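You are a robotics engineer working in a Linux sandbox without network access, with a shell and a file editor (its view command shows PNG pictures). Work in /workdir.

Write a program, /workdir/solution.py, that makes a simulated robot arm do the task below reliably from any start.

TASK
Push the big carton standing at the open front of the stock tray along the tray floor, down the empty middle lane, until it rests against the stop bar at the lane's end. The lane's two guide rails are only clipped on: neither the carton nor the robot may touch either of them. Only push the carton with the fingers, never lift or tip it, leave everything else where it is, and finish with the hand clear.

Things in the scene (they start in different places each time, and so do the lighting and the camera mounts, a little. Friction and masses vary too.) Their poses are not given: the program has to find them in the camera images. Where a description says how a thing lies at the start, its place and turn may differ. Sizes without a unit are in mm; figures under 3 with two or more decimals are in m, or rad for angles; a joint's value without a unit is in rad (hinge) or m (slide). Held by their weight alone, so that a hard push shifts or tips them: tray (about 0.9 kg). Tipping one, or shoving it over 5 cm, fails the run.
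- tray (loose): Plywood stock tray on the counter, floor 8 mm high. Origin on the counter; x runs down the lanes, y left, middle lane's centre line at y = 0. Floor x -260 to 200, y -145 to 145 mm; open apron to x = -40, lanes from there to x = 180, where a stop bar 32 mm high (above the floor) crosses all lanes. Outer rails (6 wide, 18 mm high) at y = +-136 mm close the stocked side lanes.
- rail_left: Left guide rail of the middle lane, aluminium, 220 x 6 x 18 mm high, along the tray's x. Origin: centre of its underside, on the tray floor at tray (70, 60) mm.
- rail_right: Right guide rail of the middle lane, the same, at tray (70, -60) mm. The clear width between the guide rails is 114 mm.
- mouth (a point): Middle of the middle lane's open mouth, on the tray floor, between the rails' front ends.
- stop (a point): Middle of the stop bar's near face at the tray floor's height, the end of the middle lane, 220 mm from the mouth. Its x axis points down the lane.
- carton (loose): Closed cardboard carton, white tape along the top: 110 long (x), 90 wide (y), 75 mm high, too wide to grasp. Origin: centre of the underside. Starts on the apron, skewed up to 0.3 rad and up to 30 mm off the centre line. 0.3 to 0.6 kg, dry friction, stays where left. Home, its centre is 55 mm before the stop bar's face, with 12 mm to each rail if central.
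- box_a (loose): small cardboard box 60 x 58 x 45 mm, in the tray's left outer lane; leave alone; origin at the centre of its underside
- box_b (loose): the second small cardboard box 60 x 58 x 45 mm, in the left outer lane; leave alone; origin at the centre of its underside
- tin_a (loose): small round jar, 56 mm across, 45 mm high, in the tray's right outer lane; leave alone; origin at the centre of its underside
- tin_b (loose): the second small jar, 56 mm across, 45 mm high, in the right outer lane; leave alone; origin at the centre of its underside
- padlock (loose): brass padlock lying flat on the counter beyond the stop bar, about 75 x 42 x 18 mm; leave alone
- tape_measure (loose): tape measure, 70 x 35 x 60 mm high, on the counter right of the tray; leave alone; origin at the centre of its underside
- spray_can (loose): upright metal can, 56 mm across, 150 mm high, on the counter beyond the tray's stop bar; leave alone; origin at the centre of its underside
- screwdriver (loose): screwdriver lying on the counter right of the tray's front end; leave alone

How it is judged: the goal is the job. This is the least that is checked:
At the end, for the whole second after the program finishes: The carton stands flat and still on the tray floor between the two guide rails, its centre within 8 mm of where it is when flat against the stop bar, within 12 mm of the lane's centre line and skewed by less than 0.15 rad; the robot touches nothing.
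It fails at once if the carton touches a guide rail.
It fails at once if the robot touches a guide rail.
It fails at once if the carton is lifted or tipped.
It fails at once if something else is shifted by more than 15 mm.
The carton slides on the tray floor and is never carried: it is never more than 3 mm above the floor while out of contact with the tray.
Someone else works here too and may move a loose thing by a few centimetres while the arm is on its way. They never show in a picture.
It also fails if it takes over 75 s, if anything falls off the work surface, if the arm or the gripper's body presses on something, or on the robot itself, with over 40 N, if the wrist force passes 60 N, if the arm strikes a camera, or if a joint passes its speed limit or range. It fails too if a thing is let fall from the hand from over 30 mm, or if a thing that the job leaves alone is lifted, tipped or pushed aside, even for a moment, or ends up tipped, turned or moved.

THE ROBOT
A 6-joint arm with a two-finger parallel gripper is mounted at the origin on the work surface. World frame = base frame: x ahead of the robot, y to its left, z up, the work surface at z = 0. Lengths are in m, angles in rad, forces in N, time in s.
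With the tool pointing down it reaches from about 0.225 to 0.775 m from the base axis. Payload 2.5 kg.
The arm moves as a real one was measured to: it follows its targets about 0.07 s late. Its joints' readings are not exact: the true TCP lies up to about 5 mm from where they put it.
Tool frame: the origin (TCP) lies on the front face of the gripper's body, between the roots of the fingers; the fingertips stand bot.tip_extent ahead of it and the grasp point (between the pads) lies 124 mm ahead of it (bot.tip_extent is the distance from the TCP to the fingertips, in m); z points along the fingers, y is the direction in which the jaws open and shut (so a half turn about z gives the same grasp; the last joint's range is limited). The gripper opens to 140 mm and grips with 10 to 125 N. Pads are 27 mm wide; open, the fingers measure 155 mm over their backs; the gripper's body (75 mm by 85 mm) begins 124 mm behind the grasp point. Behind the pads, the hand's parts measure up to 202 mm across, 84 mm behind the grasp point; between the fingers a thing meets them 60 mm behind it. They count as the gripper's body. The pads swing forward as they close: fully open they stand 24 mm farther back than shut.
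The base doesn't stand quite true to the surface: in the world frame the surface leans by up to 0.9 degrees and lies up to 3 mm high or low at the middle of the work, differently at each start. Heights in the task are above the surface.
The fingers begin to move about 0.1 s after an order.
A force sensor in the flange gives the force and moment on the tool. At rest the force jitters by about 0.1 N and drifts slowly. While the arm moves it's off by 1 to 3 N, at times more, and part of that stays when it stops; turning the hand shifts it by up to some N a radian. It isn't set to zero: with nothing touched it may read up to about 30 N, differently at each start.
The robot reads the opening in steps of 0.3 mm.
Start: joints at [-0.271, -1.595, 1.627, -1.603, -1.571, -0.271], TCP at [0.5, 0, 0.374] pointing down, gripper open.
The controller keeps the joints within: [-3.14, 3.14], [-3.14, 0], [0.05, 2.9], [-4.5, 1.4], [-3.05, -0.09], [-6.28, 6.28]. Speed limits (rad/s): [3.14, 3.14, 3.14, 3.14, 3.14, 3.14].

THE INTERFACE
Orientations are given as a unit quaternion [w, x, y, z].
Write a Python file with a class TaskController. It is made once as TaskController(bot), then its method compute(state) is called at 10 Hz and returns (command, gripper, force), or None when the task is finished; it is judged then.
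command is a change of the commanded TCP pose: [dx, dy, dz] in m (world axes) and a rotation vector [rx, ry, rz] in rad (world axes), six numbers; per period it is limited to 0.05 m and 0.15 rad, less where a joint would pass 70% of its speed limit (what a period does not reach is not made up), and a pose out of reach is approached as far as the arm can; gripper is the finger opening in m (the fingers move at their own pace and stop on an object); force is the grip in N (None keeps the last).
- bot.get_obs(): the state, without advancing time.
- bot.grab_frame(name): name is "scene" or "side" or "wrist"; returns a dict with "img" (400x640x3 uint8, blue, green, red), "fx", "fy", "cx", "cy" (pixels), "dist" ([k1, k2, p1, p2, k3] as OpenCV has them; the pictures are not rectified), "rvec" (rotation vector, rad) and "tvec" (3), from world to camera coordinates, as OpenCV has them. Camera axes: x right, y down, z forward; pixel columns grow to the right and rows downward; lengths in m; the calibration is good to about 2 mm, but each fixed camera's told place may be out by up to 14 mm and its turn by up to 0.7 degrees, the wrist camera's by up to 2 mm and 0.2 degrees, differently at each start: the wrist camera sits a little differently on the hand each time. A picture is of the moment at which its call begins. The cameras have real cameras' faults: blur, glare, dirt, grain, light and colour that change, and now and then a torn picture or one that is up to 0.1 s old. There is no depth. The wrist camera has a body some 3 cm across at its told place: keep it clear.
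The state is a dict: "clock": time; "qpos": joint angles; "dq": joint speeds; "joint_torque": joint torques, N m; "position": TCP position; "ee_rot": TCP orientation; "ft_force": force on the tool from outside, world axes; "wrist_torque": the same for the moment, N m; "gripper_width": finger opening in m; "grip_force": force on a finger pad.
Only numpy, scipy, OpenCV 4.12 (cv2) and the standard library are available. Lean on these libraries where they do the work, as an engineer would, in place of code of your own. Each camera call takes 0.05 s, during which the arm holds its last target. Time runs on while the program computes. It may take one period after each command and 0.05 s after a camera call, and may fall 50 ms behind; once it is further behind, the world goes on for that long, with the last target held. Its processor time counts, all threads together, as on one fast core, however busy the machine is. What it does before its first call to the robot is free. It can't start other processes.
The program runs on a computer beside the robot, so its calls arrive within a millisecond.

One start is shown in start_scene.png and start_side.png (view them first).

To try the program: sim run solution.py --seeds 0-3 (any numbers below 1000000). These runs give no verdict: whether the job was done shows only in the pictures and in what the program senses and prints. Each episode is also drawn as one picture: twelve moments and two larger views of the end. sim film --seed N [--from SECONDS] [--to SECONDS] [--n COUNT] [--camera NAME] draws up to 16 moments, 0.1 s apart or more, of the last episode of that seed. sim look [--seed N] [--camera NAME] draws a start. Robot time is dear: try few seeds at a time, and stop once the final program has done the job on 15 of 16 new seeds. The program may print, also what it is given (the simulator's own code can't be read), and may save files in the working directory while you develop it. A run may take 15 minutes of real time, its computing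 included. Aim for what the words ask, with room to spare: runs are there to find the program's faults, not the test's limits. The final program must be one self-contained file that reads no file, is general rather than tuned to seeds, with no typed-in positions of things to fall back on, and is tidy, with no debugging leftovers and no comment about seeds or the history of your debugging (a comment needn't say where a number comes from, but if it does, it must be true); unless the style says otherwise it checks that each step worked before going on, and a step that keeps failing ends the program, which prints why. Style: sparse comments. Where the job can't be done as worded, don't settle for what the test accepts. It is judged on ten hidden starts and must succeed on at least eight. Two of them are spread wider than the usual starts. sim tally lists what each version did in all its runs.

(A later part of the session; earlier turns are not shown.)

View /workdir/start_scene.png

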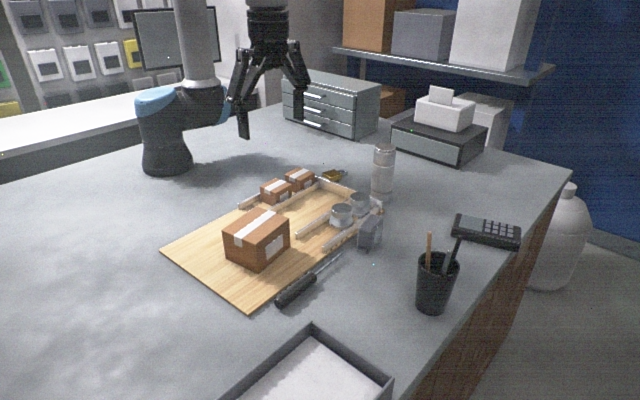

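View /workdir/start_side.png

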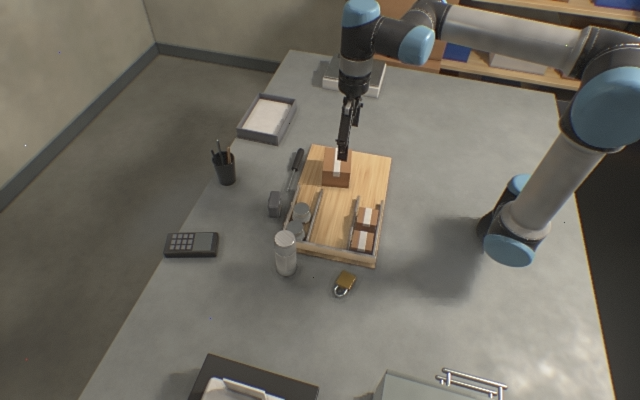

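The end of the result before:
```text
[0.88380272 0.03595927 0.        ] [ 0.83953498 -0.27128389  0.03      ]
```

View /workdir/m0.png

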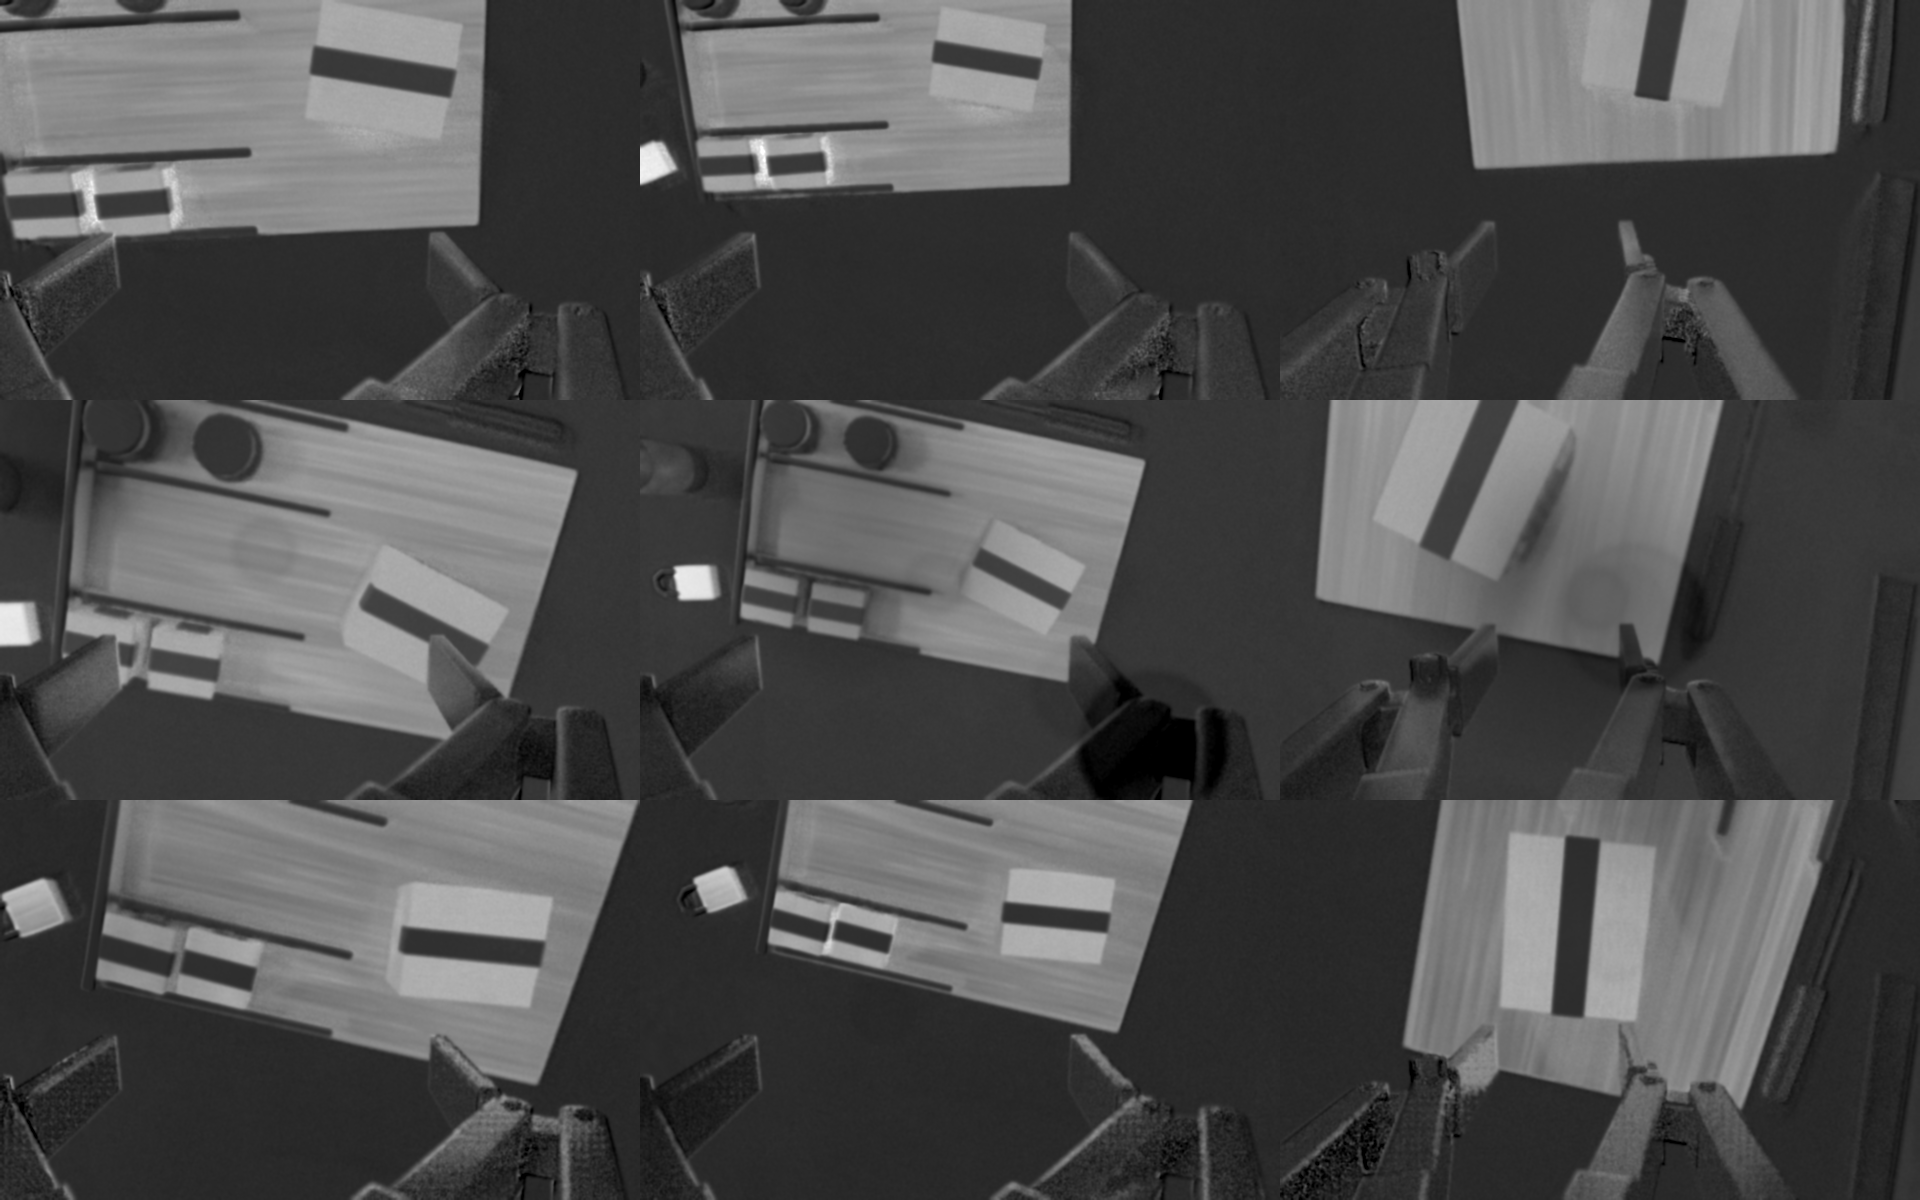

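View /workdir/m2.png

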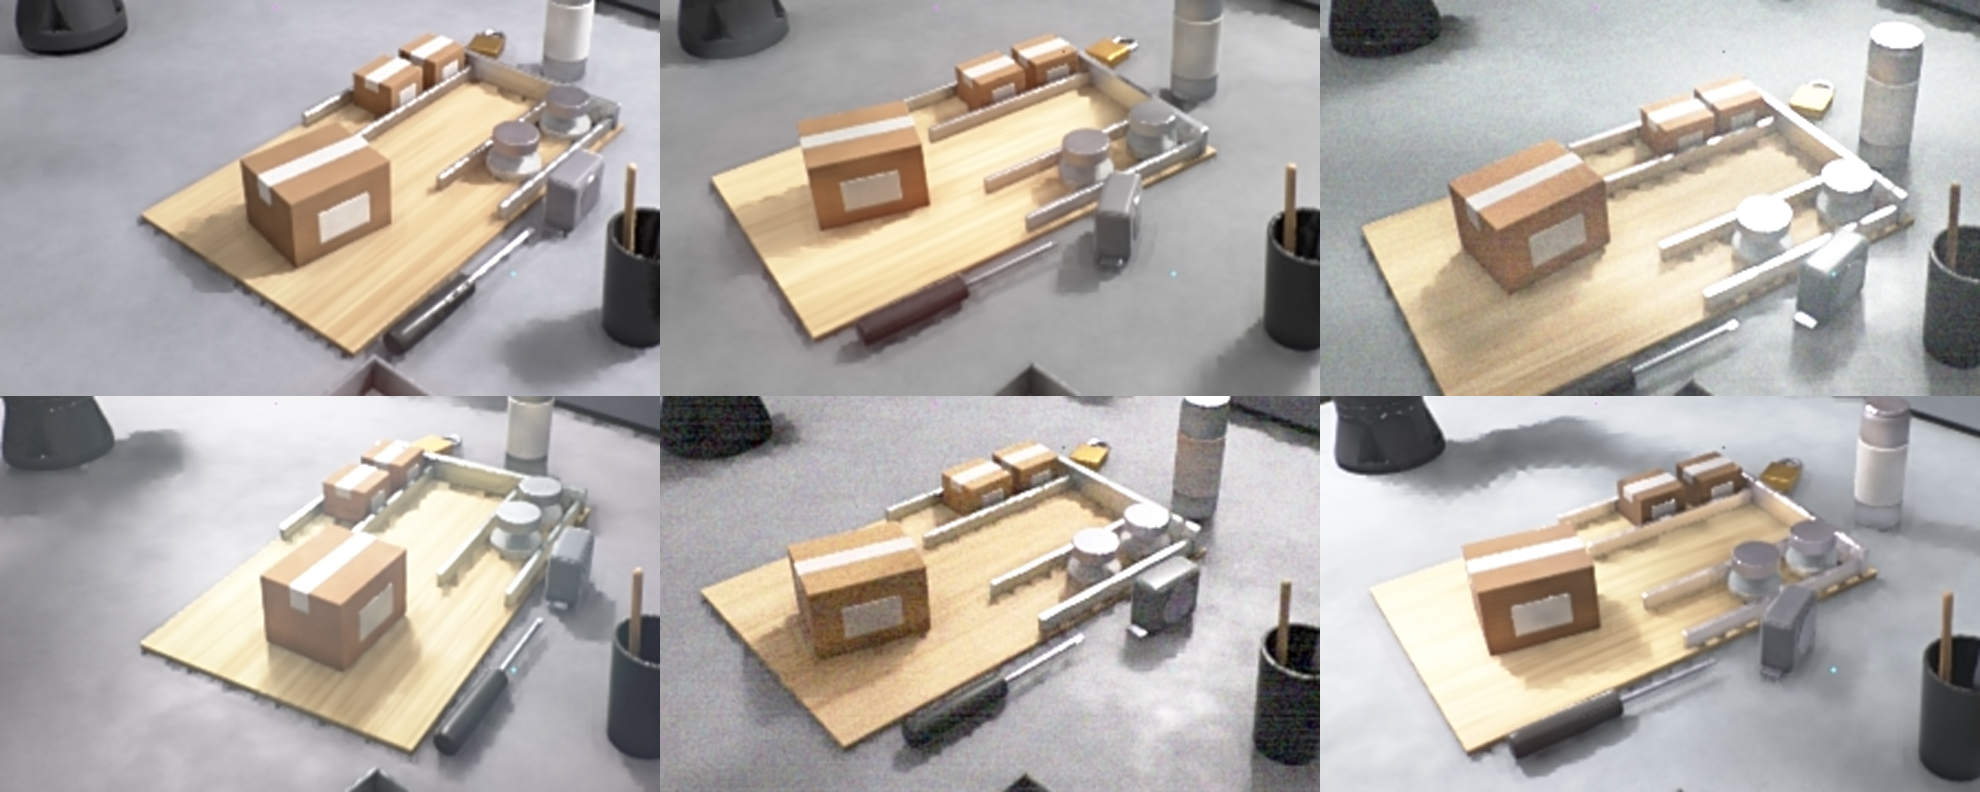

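```bash
cd /workdir; cat > solution.py <<'E'
"""Push the carton down the tray's middle lane, guided by the wrist camera.

Two spread fingertips act as a fence: pushes on the carton's long sides line it up on
the apron, then a push on its rear face steers it down the lane to the stop bar.
"""
import cv2
import numpy as np
from scipy.optimize import least_squares
from scipy.spatial.transform import Rotation

# Tray frame, m.
FLOOR_Z, RAIL_Z, BAR_Z = 0.008, 0.026, 0.040
FRONT_X, MOUTH_X, STOP_X, BACK_X = -0.260, -0.040, 0.180, 0.200
TRAY_Y, LANE_Y, RAIL_WIDTH, OUTER_RAIL_Y = 0.145, 0.057, 0.006, 0.133
HALF_LENGTH, HALF_WIDTH, TOP_Z = 0.055, 0.045, 0.083
HALF_TAPE, TAPE_FLAP = 0.011, 0.020
HOME_X = STOP_X - HALF_LENGTH

HALF_PAD = 0.0135
HAND_TILT = 0.12  # only the fingertips meet the carton, low down
PUSH_Z, HOVER_Z, SURVEY_Z = 0.032, 0.115, 0.42  # fingertip heights
STANDOFF = 0.016
GRIP_FORCE = 40.0

# Prior spreads of x, y, z, roll, pitch, yaw for the edge fits; 0 holds a value.
TRAY_LOOSE = (0.03, 0.03, 0.003, 0.006, 0.006, 0.1)
TRAY_CLOSE = (0.005, 0.005, 0.002, 0, 0, 0.01)
TRAY_TRACK = (0.0007, 0.001, 0, 0, 0, 0.002)
CARTON_FREE = (0.02, 0.02, 0, 0, 0, 0.2)


class Failure(Exception):
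    """The job cannot be finished."""


class Retry(Exception):
    """This step went wrong; look again and plan anew."""


def wrap(angle, period=2 * np.pi):
    return (angle + period / 2) % period - period / 2


def heading(angle):
    return np.array([np.cos(angle), np.sin(angle)])


def matrix(pose):
    """4x4 transform of a pose (x, y, z, roll, pitch, yaw)."""
    t = np.eye(4)
    t[:3, :3] = Rotation.from_euler("zyx", pose[:2:-1]).as_matrix()
    t[:3, 3] = pose[:3]
    return t


def apply(t, points):
    return points @ t[:3, :3].T + t[:3, 3]


def flat_pose(x, y, yaw):
    return np.array([x, y, 0.0, 0.0, 0.0, yaw])


def tool_rotation(state):
    return Rotation.from_quat(np.roll(state["ee_rot"], -1))


def finger_length(bot, opening):
    return bot.tip_extent - 0.024 * (opening / 0.14) ** 2


class View:
    """A wrist picture as log(red / blue): high on wood and card, low on metal, tape and counter."""

    def __init__(self, bot):
        state = bot.get_obs()
        frame = bot.grab_frame("wrist")
        img = cv2.GaussianBlur(frame["img"].astype(np.float32), (0, 0), 1.0) + 10
        self.warmth = np.log(img[..., 2] / img[..., 0])
        self.k = np.array([[frame["fx"], 0, frame["cx"]], [0, frame["fy"], frame["cy"]], [0, 0, 1]])
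        self.dist = np.asarray(frame["dist"], float)
        self.to_camera = np.eye(4)
        self.to_camera[:3, :3] = Rotation.from_rotvec(np.ravel(frame["rvec"])).as_matrix()
        self.to_camera[:3, 3] = np.ravel(frame["tvec"])
        self.eye = np.linalg.inv(self.to_camera)[:3, 3]
        self.to_tool = np.eye(4)
        self.to_tool[:3, :3] = tool_rotation(state).inv().as_matrix()
        self.to_tool[:3, 3] = -self.to_tool[:3, :3] @ state["position"]
        self.opening = state["gripper_width"]
        self.finger = finger_length(bot, self.opening)

    def sample(self, points):
        """Warmth at a 2-D array of world points, and which of them are in sight."""
        cam = apply(self.to_camera, points)
        in_front = (cam[..., 2] > 0.05) & (np.hypot(cam[..., 0], cam[..., 1]) < cam[..., 2])
        cam[~in_front] = 0, 0, 1
        uv = cv2.projectPoints(cam.reshape(-1, 3), np.zeros(3), np.zeros(3), self.k, self.dist)[0]
        uv = uv.reshape(cam.shape[:2] + (2,)).astype(np.float32)
        inside = np.all((uv > 2) & (uv < np.array(self.warmth.shape[::-1]) - 3), axis=-1)
        values = cv2.remap(self.warmth, uv, None, cv2.INTER_LINEAR)
        return values, in_front & inside & ~self.behind_hand(points)

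    def behind_hand(self, points):
        eye = apply(self.to_tool, self.eye)
        rays = apply(self.to_tool, points) - eye
        share = (HALF_PAD + 0.003 - eye[0]) / np.minimum(rays[..., 0], -1e-6)
        hit = eye + share[..., None] * rays
        beside_gap = np.abs(hit[..., 1]) > self.opening / 2 - 0.006
        return (share < 1) & (hit[..., 2] < np.where(beside_gap, self.finger + 0.004, 0.06))

    def top_down(self, base, centre, z, half_size, cell):
        """The plane z of the frame `base` as a map of -1 (grey), +1 (warm) and 0 (unseen)."""
        ticks = np.arange(-half_size, half_size, cell)
        x, y = np.meshgrid(centre[0] + ticks, centre[1] + ticks)
        values, seen = self.sample(apply(base, np.dstack([x, y, np.full_like(x, z)])))
        if seen.sum() < 100:
            raise Retry("the camera does not see the place to search")
        grey, warm = np.percentile(self.warmth[:self.warmth.shape[0] // 2:4, ::4], [4, 92])
        level = np.clip(4 * (values - grey) / max(warm - grey, 0.1) - 1.8, -1, 1)
        return (level * seen).astype(np.float32), x, y


def match(top_down, template, radius, angles):
    """Best (score, pose) of template(x, y) in a top-down map, for each angle."""
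    level, x, y = top_down
    cell = x[0, 1] - x[0, 0]
    n = int(radius / cell)
    u, v = np.meshgrid(*[np.arange(-n, n + 1) * cell] * 2)
    found = []
    for angle in angles:
        c, s = heading(angle)
        kernel = template(c * u + s * v, c * v - s * u).astype(np.float32)
        score = cv2.filter2D(level, -1, kernel, borderType=cv2.BORDER_CONSTANT)
        _, best, _, (col, row) = cv2.minMaxLoc(score)
        found.append((best, flat_pose(x[row, col], y[row, col], angle)))
    return found


def tray_template(x, y):
    outside = np.maximum.reduce([FRONT_X - x, x - STOP_X - 0.005, np.abs(y) - TRAY_Y])
    stocked = (x > MOUTH_X) & (np.abs(y) > LANE_Y)
    return np.select([outside > 0.03, outside > 0, stocked, outside > -0.03], [0, -1, 0, 1], 0.3)


def carton_template(x, y):
    tape = (np.abs(x) < HALF_LENGTH) & (np.abs(y) < HALF_TAPE)
    around = (np.abs(x) < HALF_LENGTH + 0.008) & (np.abs(y) < 3 * HALF_TAPE)
    return np.select([tape, around], [-2.4, 1.0], 0.0)


def edge_points(segments):
    """Points on (start, end, z, direction to the warm side, spacing) segments, with normals and labels."""
    points, normals, labels = [], [], []
    for label, (start, end, z, normal, spacing) in enumerate(segments):
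        n = max(2, int(np.linalg.norm(np.subtract(end, start)) / spacing) + 1)
        points.append(np.linspace((*start, z), (*end, z), n))
        normals.append(np.tile((*normal, 0.0), (n, 1)))
        labels.append(np.full(n, label))
    return np.vstack(points), np.vstack(normals), np.concatenate(labels)


def tray_edges():
    segments = [((FRONT_X, -0.135), (FRONT_X, 0.135), FLOOR_Z, (1, 0), 0.01),
                ((STOP_X, -0.045), (STOP_X, 0.045), BAR_Z, (-1, 0), 0.015)]
    for s in (1, -1):
        inner, outer, side, far = s * np.array([LANE_Y, LANE_Y + RAIL_WIDTH, TRAY_Y, OUTER_RAIL_Y])
        segments += [
            ((FRONT_X + 0.01, side), (MOUTH_X - 0.015, side), FLOOR_Z, (0, -s), 0.01),
            ((MOUTH_X + 0.005, inner), (STOP_X - 0.015, inner), RAIL_Z, (0, -s), 0.008),
            ((MOUTH_X + 0.005, outer), (STOP_X - 0.015, outer), RAIL_Z, (0, s), 0.008),
            ((MOUTH_X + 0.005, far), (MOUTH_X + 0.045, far), RAIL_Z, (0, -s), 0.01),
            ((MOUTH_X, s * 0.059), (MOUTH_X, s * 0.061), RAIL_Z, (-1, 0), 0.001)]
    return edge_points(segments)


def tape_edges(eye_x):
    segments = []
    for s in (1, -1):
        end_z = TOP_Z - TAPE_FLAP if s * eye_x > HALF_LENGTH else TOP_Z
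        segments += [((-0.05, s * HALF_TAPE), (0.05, s * HALF_TAPE), TOP_Z, (0, s), 0.004),
                     ((s * HALF_LENGTH, -0.006), (s * HALF_LENGTH, 0.006), end_z, (s, 0), 0.002)]
    return edge_points(segments)


def fit_edges(view, base, pose, points, normals, spread, reaches):
    """Refine a pose in the frame `base`. Returns it, which points are in sight and which lie on an edge."""
    spread = np.array(spread)
    free = spread > 0
    prior, eye = pose, apply(np.linalg.inv(base), view.eye)
    step, noise = 0.0005, 0.002

    def posed(change):
        moved = prior.copy()
        moved[free] += change * spread[free]
        return moved

    def misses(change):
        back = np.linalg.inv(matrix(posed(change)))
        origin = apply(back, eye)
        rays = apply(back, hits) - origin
        on_plane = origin + rays * ((points[:, 2] - origin[2]) / rays[:, 2])[:, None]
        return np.sum((on_plane - points) * normals, axis=1)

    def cost(change):
        miss = misses(change)[found]
        return np.concatenate([miss / np.sqrt(1 + (2 * miss / reach) ** 2) / noise, change])

    change = np.zeros(free.sum())
    for reach in reaches:
        t = matrix(posed(change))
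        offsets = np.arange(-reach - 2 * step, reach + 2.5 * step, step)
        lines = points[:, None] + offsets[:, None] * normals[:, None]
        values, seen = view.sample(apply(base @ t, lines))
        rise = np.where(seen[:, 4:] & seen[:, :-4], values[:, 4:] - values[:, :-4], 0)
        peak = np.argmax(rise * (1 - 0.4 * (offsets[2:-2] / reach) ** 2), axis=1)
        weight = np.maximum(rise, 0) ** 4 * (np.abs(np.arange(rise.shape[1]) - peak[:, None]) <= 3)
        shift = weight @ offsets[2:-2] / (weight.sum(axis=1) + 1e-12)
        hits = apply(t, points + shift[:, None] * normals)
        visible = seen[:, np.abs(offsets) < 0.003].all(axis=1)
        found = visible & (rise[np.arange(len(peak)), peak] > 0.04)
        change = least_squares(cost, change, method="lm", xtol=1e-3, ftol=1e-3).x
    return posed(change), visible, found & (np.abs(misses(change)) < 0.002)


def behind_carton(points, eye, carton):
    """Which tray-frame points the carton hides from the eye."""
    back = np.linalg.inv(matrix(carton))
    points, eye = apply(back, points), apply(back, eye)
    hidden = np.zeros(len(points), bool)
    for z in np.linspace(RAIL_Z, TOP_Z, 3):
        cross = eye + (points - eye) * ((z - eye[2]) / (points[:, 2] - eye[2]))[:, None]
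        hidden |= np.all(np.abs(cross[:, :2]) < (HALF_LENGTH + 0.003, HALF_WIDTH + 0.003), axis=1)
    return hidden


def fit_tray(view, tray, spread, reaches, carton=None):
    """Refined tray pose, the number of model points that lie on edges, and their share."""
    points, normals, _ = tray_edges()
    if carton is not None:
        eye = apply(np.linalg.inv(matrix(tray)), view.eye)
        clear = ~behind_carton(points, eye, carton)
        points, normals = points[clear], normals[clear]
    tray, visible, good = fit_edges(view, np.eye(4), tray, points, normals, spread, reaches)
    return tray, good.sum(), good.sum() / max(visible.sum(), 1)


def fit_carton(view, tray, carton):
    """Refined carton pose in the tray frame, or None if the tape is not there."""
    base = matrix(tray)
    eye = apply(np.linalg.inv(base @ matrix(carton)), view.eye)
    points, normals, labels = tape_edges(eye[0])
    carton, visible, good = fit_edges(view, base, carton, points, normals, CARTON_FREE, (0.01, 0.003))
    left, front, right, rear = np.bincount(labels[good], minlength=4)
    if min(left, right) >= 10 and max(front, rear) >= 4 and good.sum() > 0.7 * visible.sum():
        return carton
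    return None


def find_tray(view):
    axis = view.to_camera[2, :3]
    centre = view.eye - axis * view.eye[2] / axis[2]
    level = view.top_down(np.eye(4), centre, FLOOR_Z, 0.5, 0.007)
    found = match(level, tray_template, 0.34, np.radians(np.arange(0, 360, 4)))
    scores = np.array([score for score, _ in found])
    peaks = np.flatnonzero((scores >= np.roll(scores, 1)) & (scores >= np.roll(scores, -1)))
    fits = [fit_tray(view, found[i][1], TRAY_LOOSE, (0.02, 0.008, 0.004))
            for i in sorted(peaks, key=lambda i: -scores[i])[:3]]
    tray, count, share = max(fits, key=lambda fit: fit[1])
    if count < 60 or share < 0.55:
        raise Retry("the tray was not found")
    return tray


def find_carton(view, tray):
    level, x, y = view.top_down(matrix(tray), (-0.04, 0), TOP_Z, 0.26, 0.003)
    level[(np.abs(y) > 0.13) | (x > STOP_X + 0.01) | ((x > 0) & (np.abs(y) > 0.045))] = 0
    found = match((level, x, y), carton_template, 0.075, np.arange(-0.9, 0.91, 0.06))
    carton = fit_carton(view, tray, max(found, key=lambda f: f[0])[1])
    if carton is None:
        raise Retry("the carton was not found")
    return carton
E
cat > t1.py <<'E'
import pickle,glob,time,cv2,numpy as np
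from solution import *
np.set_printoptions(precision=4,suppress=True,linewidth=150)
class B:
    tip_extent=.1431
    def __init__(s,f,st): s.f,s.st=f,st
    def get_obs(s): return s.st
    def grab_frame(s,n): return s.f
def draw(v,img,tray,c):
    im=img.copy()
    def pts(P,col):
        uv=cv2.projectPoints(apply(v.to_camera,P),np.zeros(3),np.zeros(3),v.k,v.dist)[0].reshape(-1,2)
        for p in uv:
            if np.abs(p).max()<2000: cv2.circle(im,tuple((p*16).astype(int)),14,col,-1,cv2.LINE_AA,4)
    pts(apply(matrix(tray),tray_edges()[0]),(0,255,0))
    if c is not None:
        T=matrix(tray)@matrix(c)
        pts(apply(T,tape_edges(0)[0]),(255,0,0))
        pts(apply(T,edge_points([((-.055,s*.045),(.055,s*.045),TOP_Z,(0,0),.011) for s in(1,-1)])[0]),(0,0,255))
    return im
if __name__=='__main__':
  L=[pickle.load(open(f,'rb')) for f in sorted(glob.glob('data/ex*'))]
  rows=[]
  for l in L:
    r=[];tray=None
    for i in (0,3,4,5):
        v=View(B(l[i][2],l[i][3]));t0=time.process_time();c=None
        try:
            if i in(0,3): tray=find_tray(v);n=fit_tray(v,tray,TRAY_LOOSE,(.004,))[1:]
            else: tray,*n=fit_tray(v,tray,TRAY_CLOSE,(.008,.003))
            t1=time.process_time()
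            c=find_carton(v,tray)
            print(i,tray,n,c[[0,1,5]],round(t1-t0,3),round(time.process_time()-t1,3))
        except Retry as e: print(i,e)
        if i: r.append(draw(v,l[i][2]['img'],tray,c))
    rows.append(np.hstack(r));print()
  cv2.imwrite('m0.png',np.vstack(rows[:3]));cv2.imwrite('m1.png',np.vstack(rows[3:]))
E
python3 t1.py
```

View /workdir/m0.png

```text
0 [ 0.5853  0.0858 -0.0005 -0.0001 -0.0005  1.6122] (np.int64(108), np.float64(0.7448275862068966)) [-0.1568 -0.0026 -0.2015] 0.411 0.12
3 [ 0.5842  0.0864  0.0002  0.0008 -0.0014  1.6156] (np.int64(110), np.float64(0.6918238993710691)) [-0.1571 -0.0028 -0.2047] 0.435 0.113
4 [ 0.5832  0.0854  0.003   0.0008 -0.0014  1.6127] [np.int64(64), np.float64(0.9411764705882353)] [-0.156  -0.0022 -0.2018] 0.013 0.107
5 [ 0.5837  0.0852  0.0045  0.0008 -0.0014  1.6136] [np.int64(51), np.float64(1.0)] [-0.1572 -0.0009 -0.2015] 0.014 0.103

0 [ 0.5105  0.0211  0.0005 -0.0008 -0.0018  1.3729] (np.int64(147), np.float64(0.9607843137254902)) [-0.1345  0.014  -0.2701] 0.365 0.104
3 [ 0.5106  0.0211  0.0004 -0.0027 -0.0006  1.3715] (np.int64(165), np.float64(0.9322033898305084)) [-0.1363  0.0146 -0.2693] 0.314 0.093
4 [ 0.5105  0.0202  0.0007 -0.0027 -0.0006  1.3714] [np.int64(89), np.float64(0.9888888888888889)] [-0.1364  0.0142 -0.2674] 0.011 0.09
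5 [ 0.5105  0.0201  0.     -0.0027 -0.0006  1.3707] [np.int64(45), np.float64(1.0)] [-0.1376  0.0147 -0.2618] 0.01 0.094

0 [ 0.5902 -0.0253  0.0028  0.0013  0.0006  1.3325] (np.int64(99), np.float64(0.8839285714285714)) [-0.1274  0.0245  0.1395] 0.372 0.106
3 [ 0.5903 -0.0249  0.0026  0.0002  0.0021  1.3313] (np.int64(109), np.float64(0.8582677165354331)) [-0.1276  0.0249  0.1407] 0.355 0.11
4 [ 0.5901 -0.028   0.0043  0.0002  0.0021  1.3249] [np.int64(64), np.float64(0.6956521739130435)] [-0.127   0.0251  0.1466] 0.021 0.113
5 [ 0.5896 -0.0283  0.0058  0.0002  0.0021  1.3305] [np.int64(36), np.float64(0.8571428571428571)] [-0.1272  0.0253  0.1418] 0.012 0.103

0 [ 0.564   0.0982  0.0032 -0.0023  0.0021  1.7959] (np.int64(118), np.float64(0.8082191780821918)) [-0.1465 -0.0056 -0.0516] 0.366 0.105
3 [ 0.5638  0.0986  0.0034 -0.002   0.0015  1.7954] (np.int64(120), np.float64(0.7692307692307693)) [-0.1464 -0.0055 -0.0505] 0.431 0.114
4 [ 0.5606  0.0961  0.0057 -0.002   0.0015  1.8006] [np.int64(64), np.float64(0.9846153846153847)] [-0.1476 -0.0049 -0.0558] 0.017 0.118
5 the carton was not found

0 [ 0.5166  0.0336 -0.0015  0.0016 -0.0018  1.4657] (np.int64(119), np.float64(0.7628205128205128)) [-0.1579 -0.006  -0.2724] 0.361 0.113
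3 [ 0.5165  0.0338 -0.0011 -0.0024  0.0017  1.4635] (np.int64(141), np.float64(0.7580645161290323)) [-0.1588 -0.0058 -0.2708] 0.343 0.12
4 [ 0.5127  0.0361 -0.     -0.0024  0.0017  1.4679] [np.int64(83), np.float64(1.0)] [-0.1583 -0.0064 -0.274 ] 0.016 0.103
5 [ 0.5126  0.0354 -0.0003 -0.0024  0.0017  1.4682] [np.int64(47), np.float64(1.0)] [-0.1597 -0.006  -0.2722] 0.011 0.101

0 [ 0.5106  0.0323  0.0052 -0.0015 -0.0003  1.3722] (np.int64(149), np.float64(0.9738562091503268)) [-0.1335 -0.0069 -0.2006] 0.35 0.119
3 [ 0.5103  0.0328  0.0056 -0.0033  0.0018  1.3717] (np.int64(166), np.float64(0.9431818181818182)) [-0.1347 -0.0067 -0.2003] 0.347 0.105
4 [ 0.5076  0.0326  0.0072 -0.0033  0.0018  1.3683] [np.int64(80), np.float64(0.963855421686747)] [-0.1351 -0.0076 -0.197 ] 0.019 0.12
5 [ 0.5074  0.0322  0.0073 -0.0033  0.0018  1.3687] [np.int64(47), np.float64(1.0)] [-0.1361 -0.0075 -0.1959] 0.012 0.103
```

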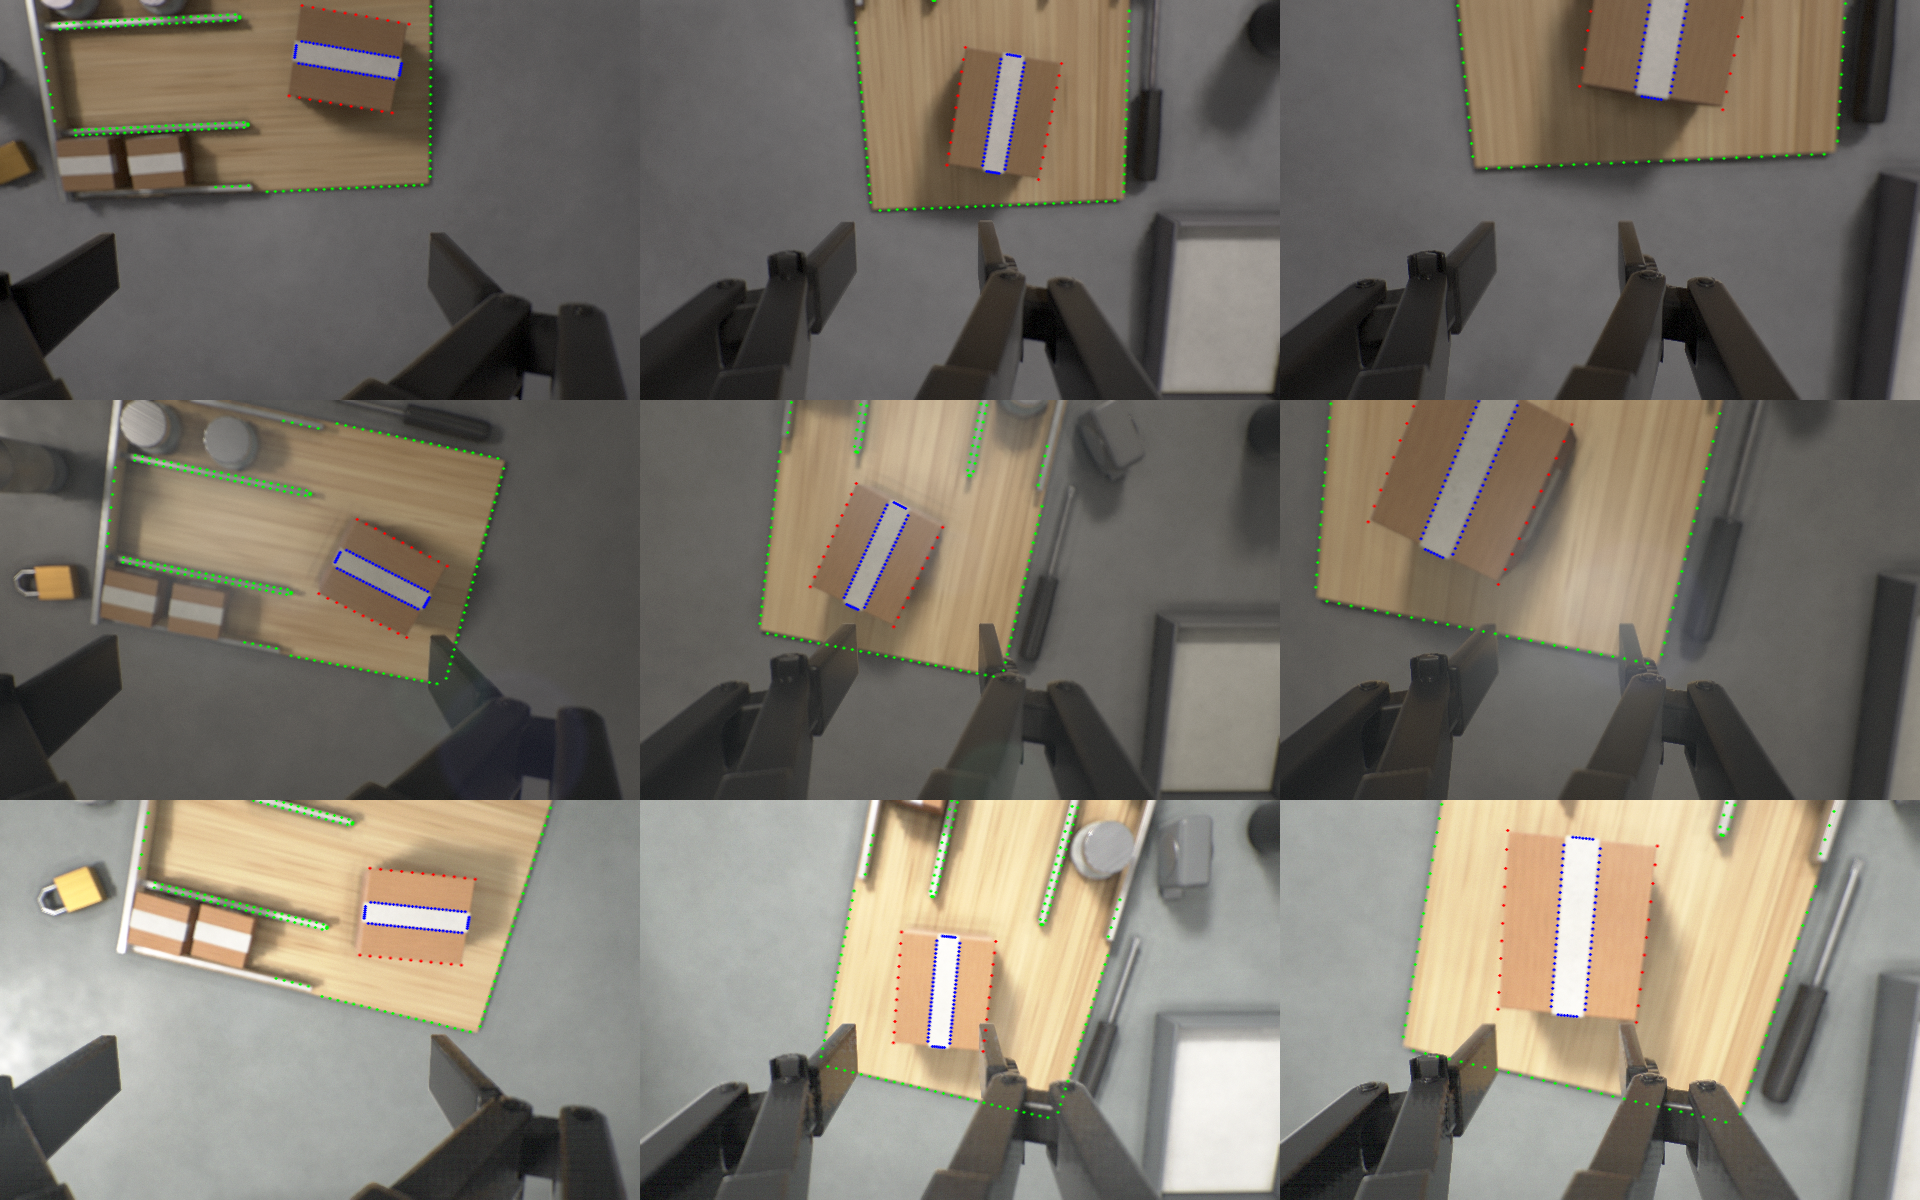

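```bash
cd /workdir; cat > t2.py <<'E'
from t1 import *
L=[pickle.load(open(f,'rb')) for f in sorted(glob.glob('data/ex*'))]
tiles=[];rails=[]
for l in L:
    v=View(B(l[3][2],l[3][3]));tray=find_tray(v)
    ys=np.arange(-.16,.16,.0005);x,y=np.meshgrid(np.arange(-.07,.21,.0005),ys)
    val,seen=v.sample(apply(matrix(tray),np.dstack([x,y,x*0+RAIL_Z])))
    im=cv2.cvtColor(np.clip(val*300+40,0,255).astype(np.uint8),cv2.COLOR_GRAY2BGR)
    for yy in(57,63,-57,-63,133,-133): im[int((yy+160)*2),::6]=(0,255,0)
    for xx in(-40,180): im[::6,int((xx+70)*2)]=(0,255,0)
    rails.append(im)
    v=View(B(l[4][2],l[4][3]));tray=fit_tray(v,tray,TRAY_CLOSE,(.008,.003))[0];c=find_carton(v,tray)
    x,y=np.meshgrid(np.arange(-.07,.07,.00025),np.arange(-.06,.06,.00025))
    P=apply(matrix(tray)@matrix(c),np.dstack([x,y,x*0+TOP_Z]))
    uv=cv2.projectPoints(apply(v.to_camera,P).reshape(-1,3),np.zeros(3),np.zeros(3),v.k,v.dist)[0].reshape(x.shape+(2,)).astype(np.float32)
    im=cv2.remap(l[4][2]['img'],uv,None,cv2.INTER_CUBIC)
    for yy in(45,-45,11,-11): im[int((yy+60)*4),::6]=(0,255,0)
    for xx in(-55,55): im[::6,int((xx+70)*4)]=(0,255,0)
    tiles.append(im)
cv2.imwrite('m0.png',np.vstack([np.hstack(tiles[:3]),np.hstack(tiles[3:])]))
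cv2.imwrite('m1.png',np.vstack([np.hstack(rails[:3]),np.hstack(rails[3:])]))
E
python3 t2.py
```

View /workdir/m0.png

View /workdir/m1.png

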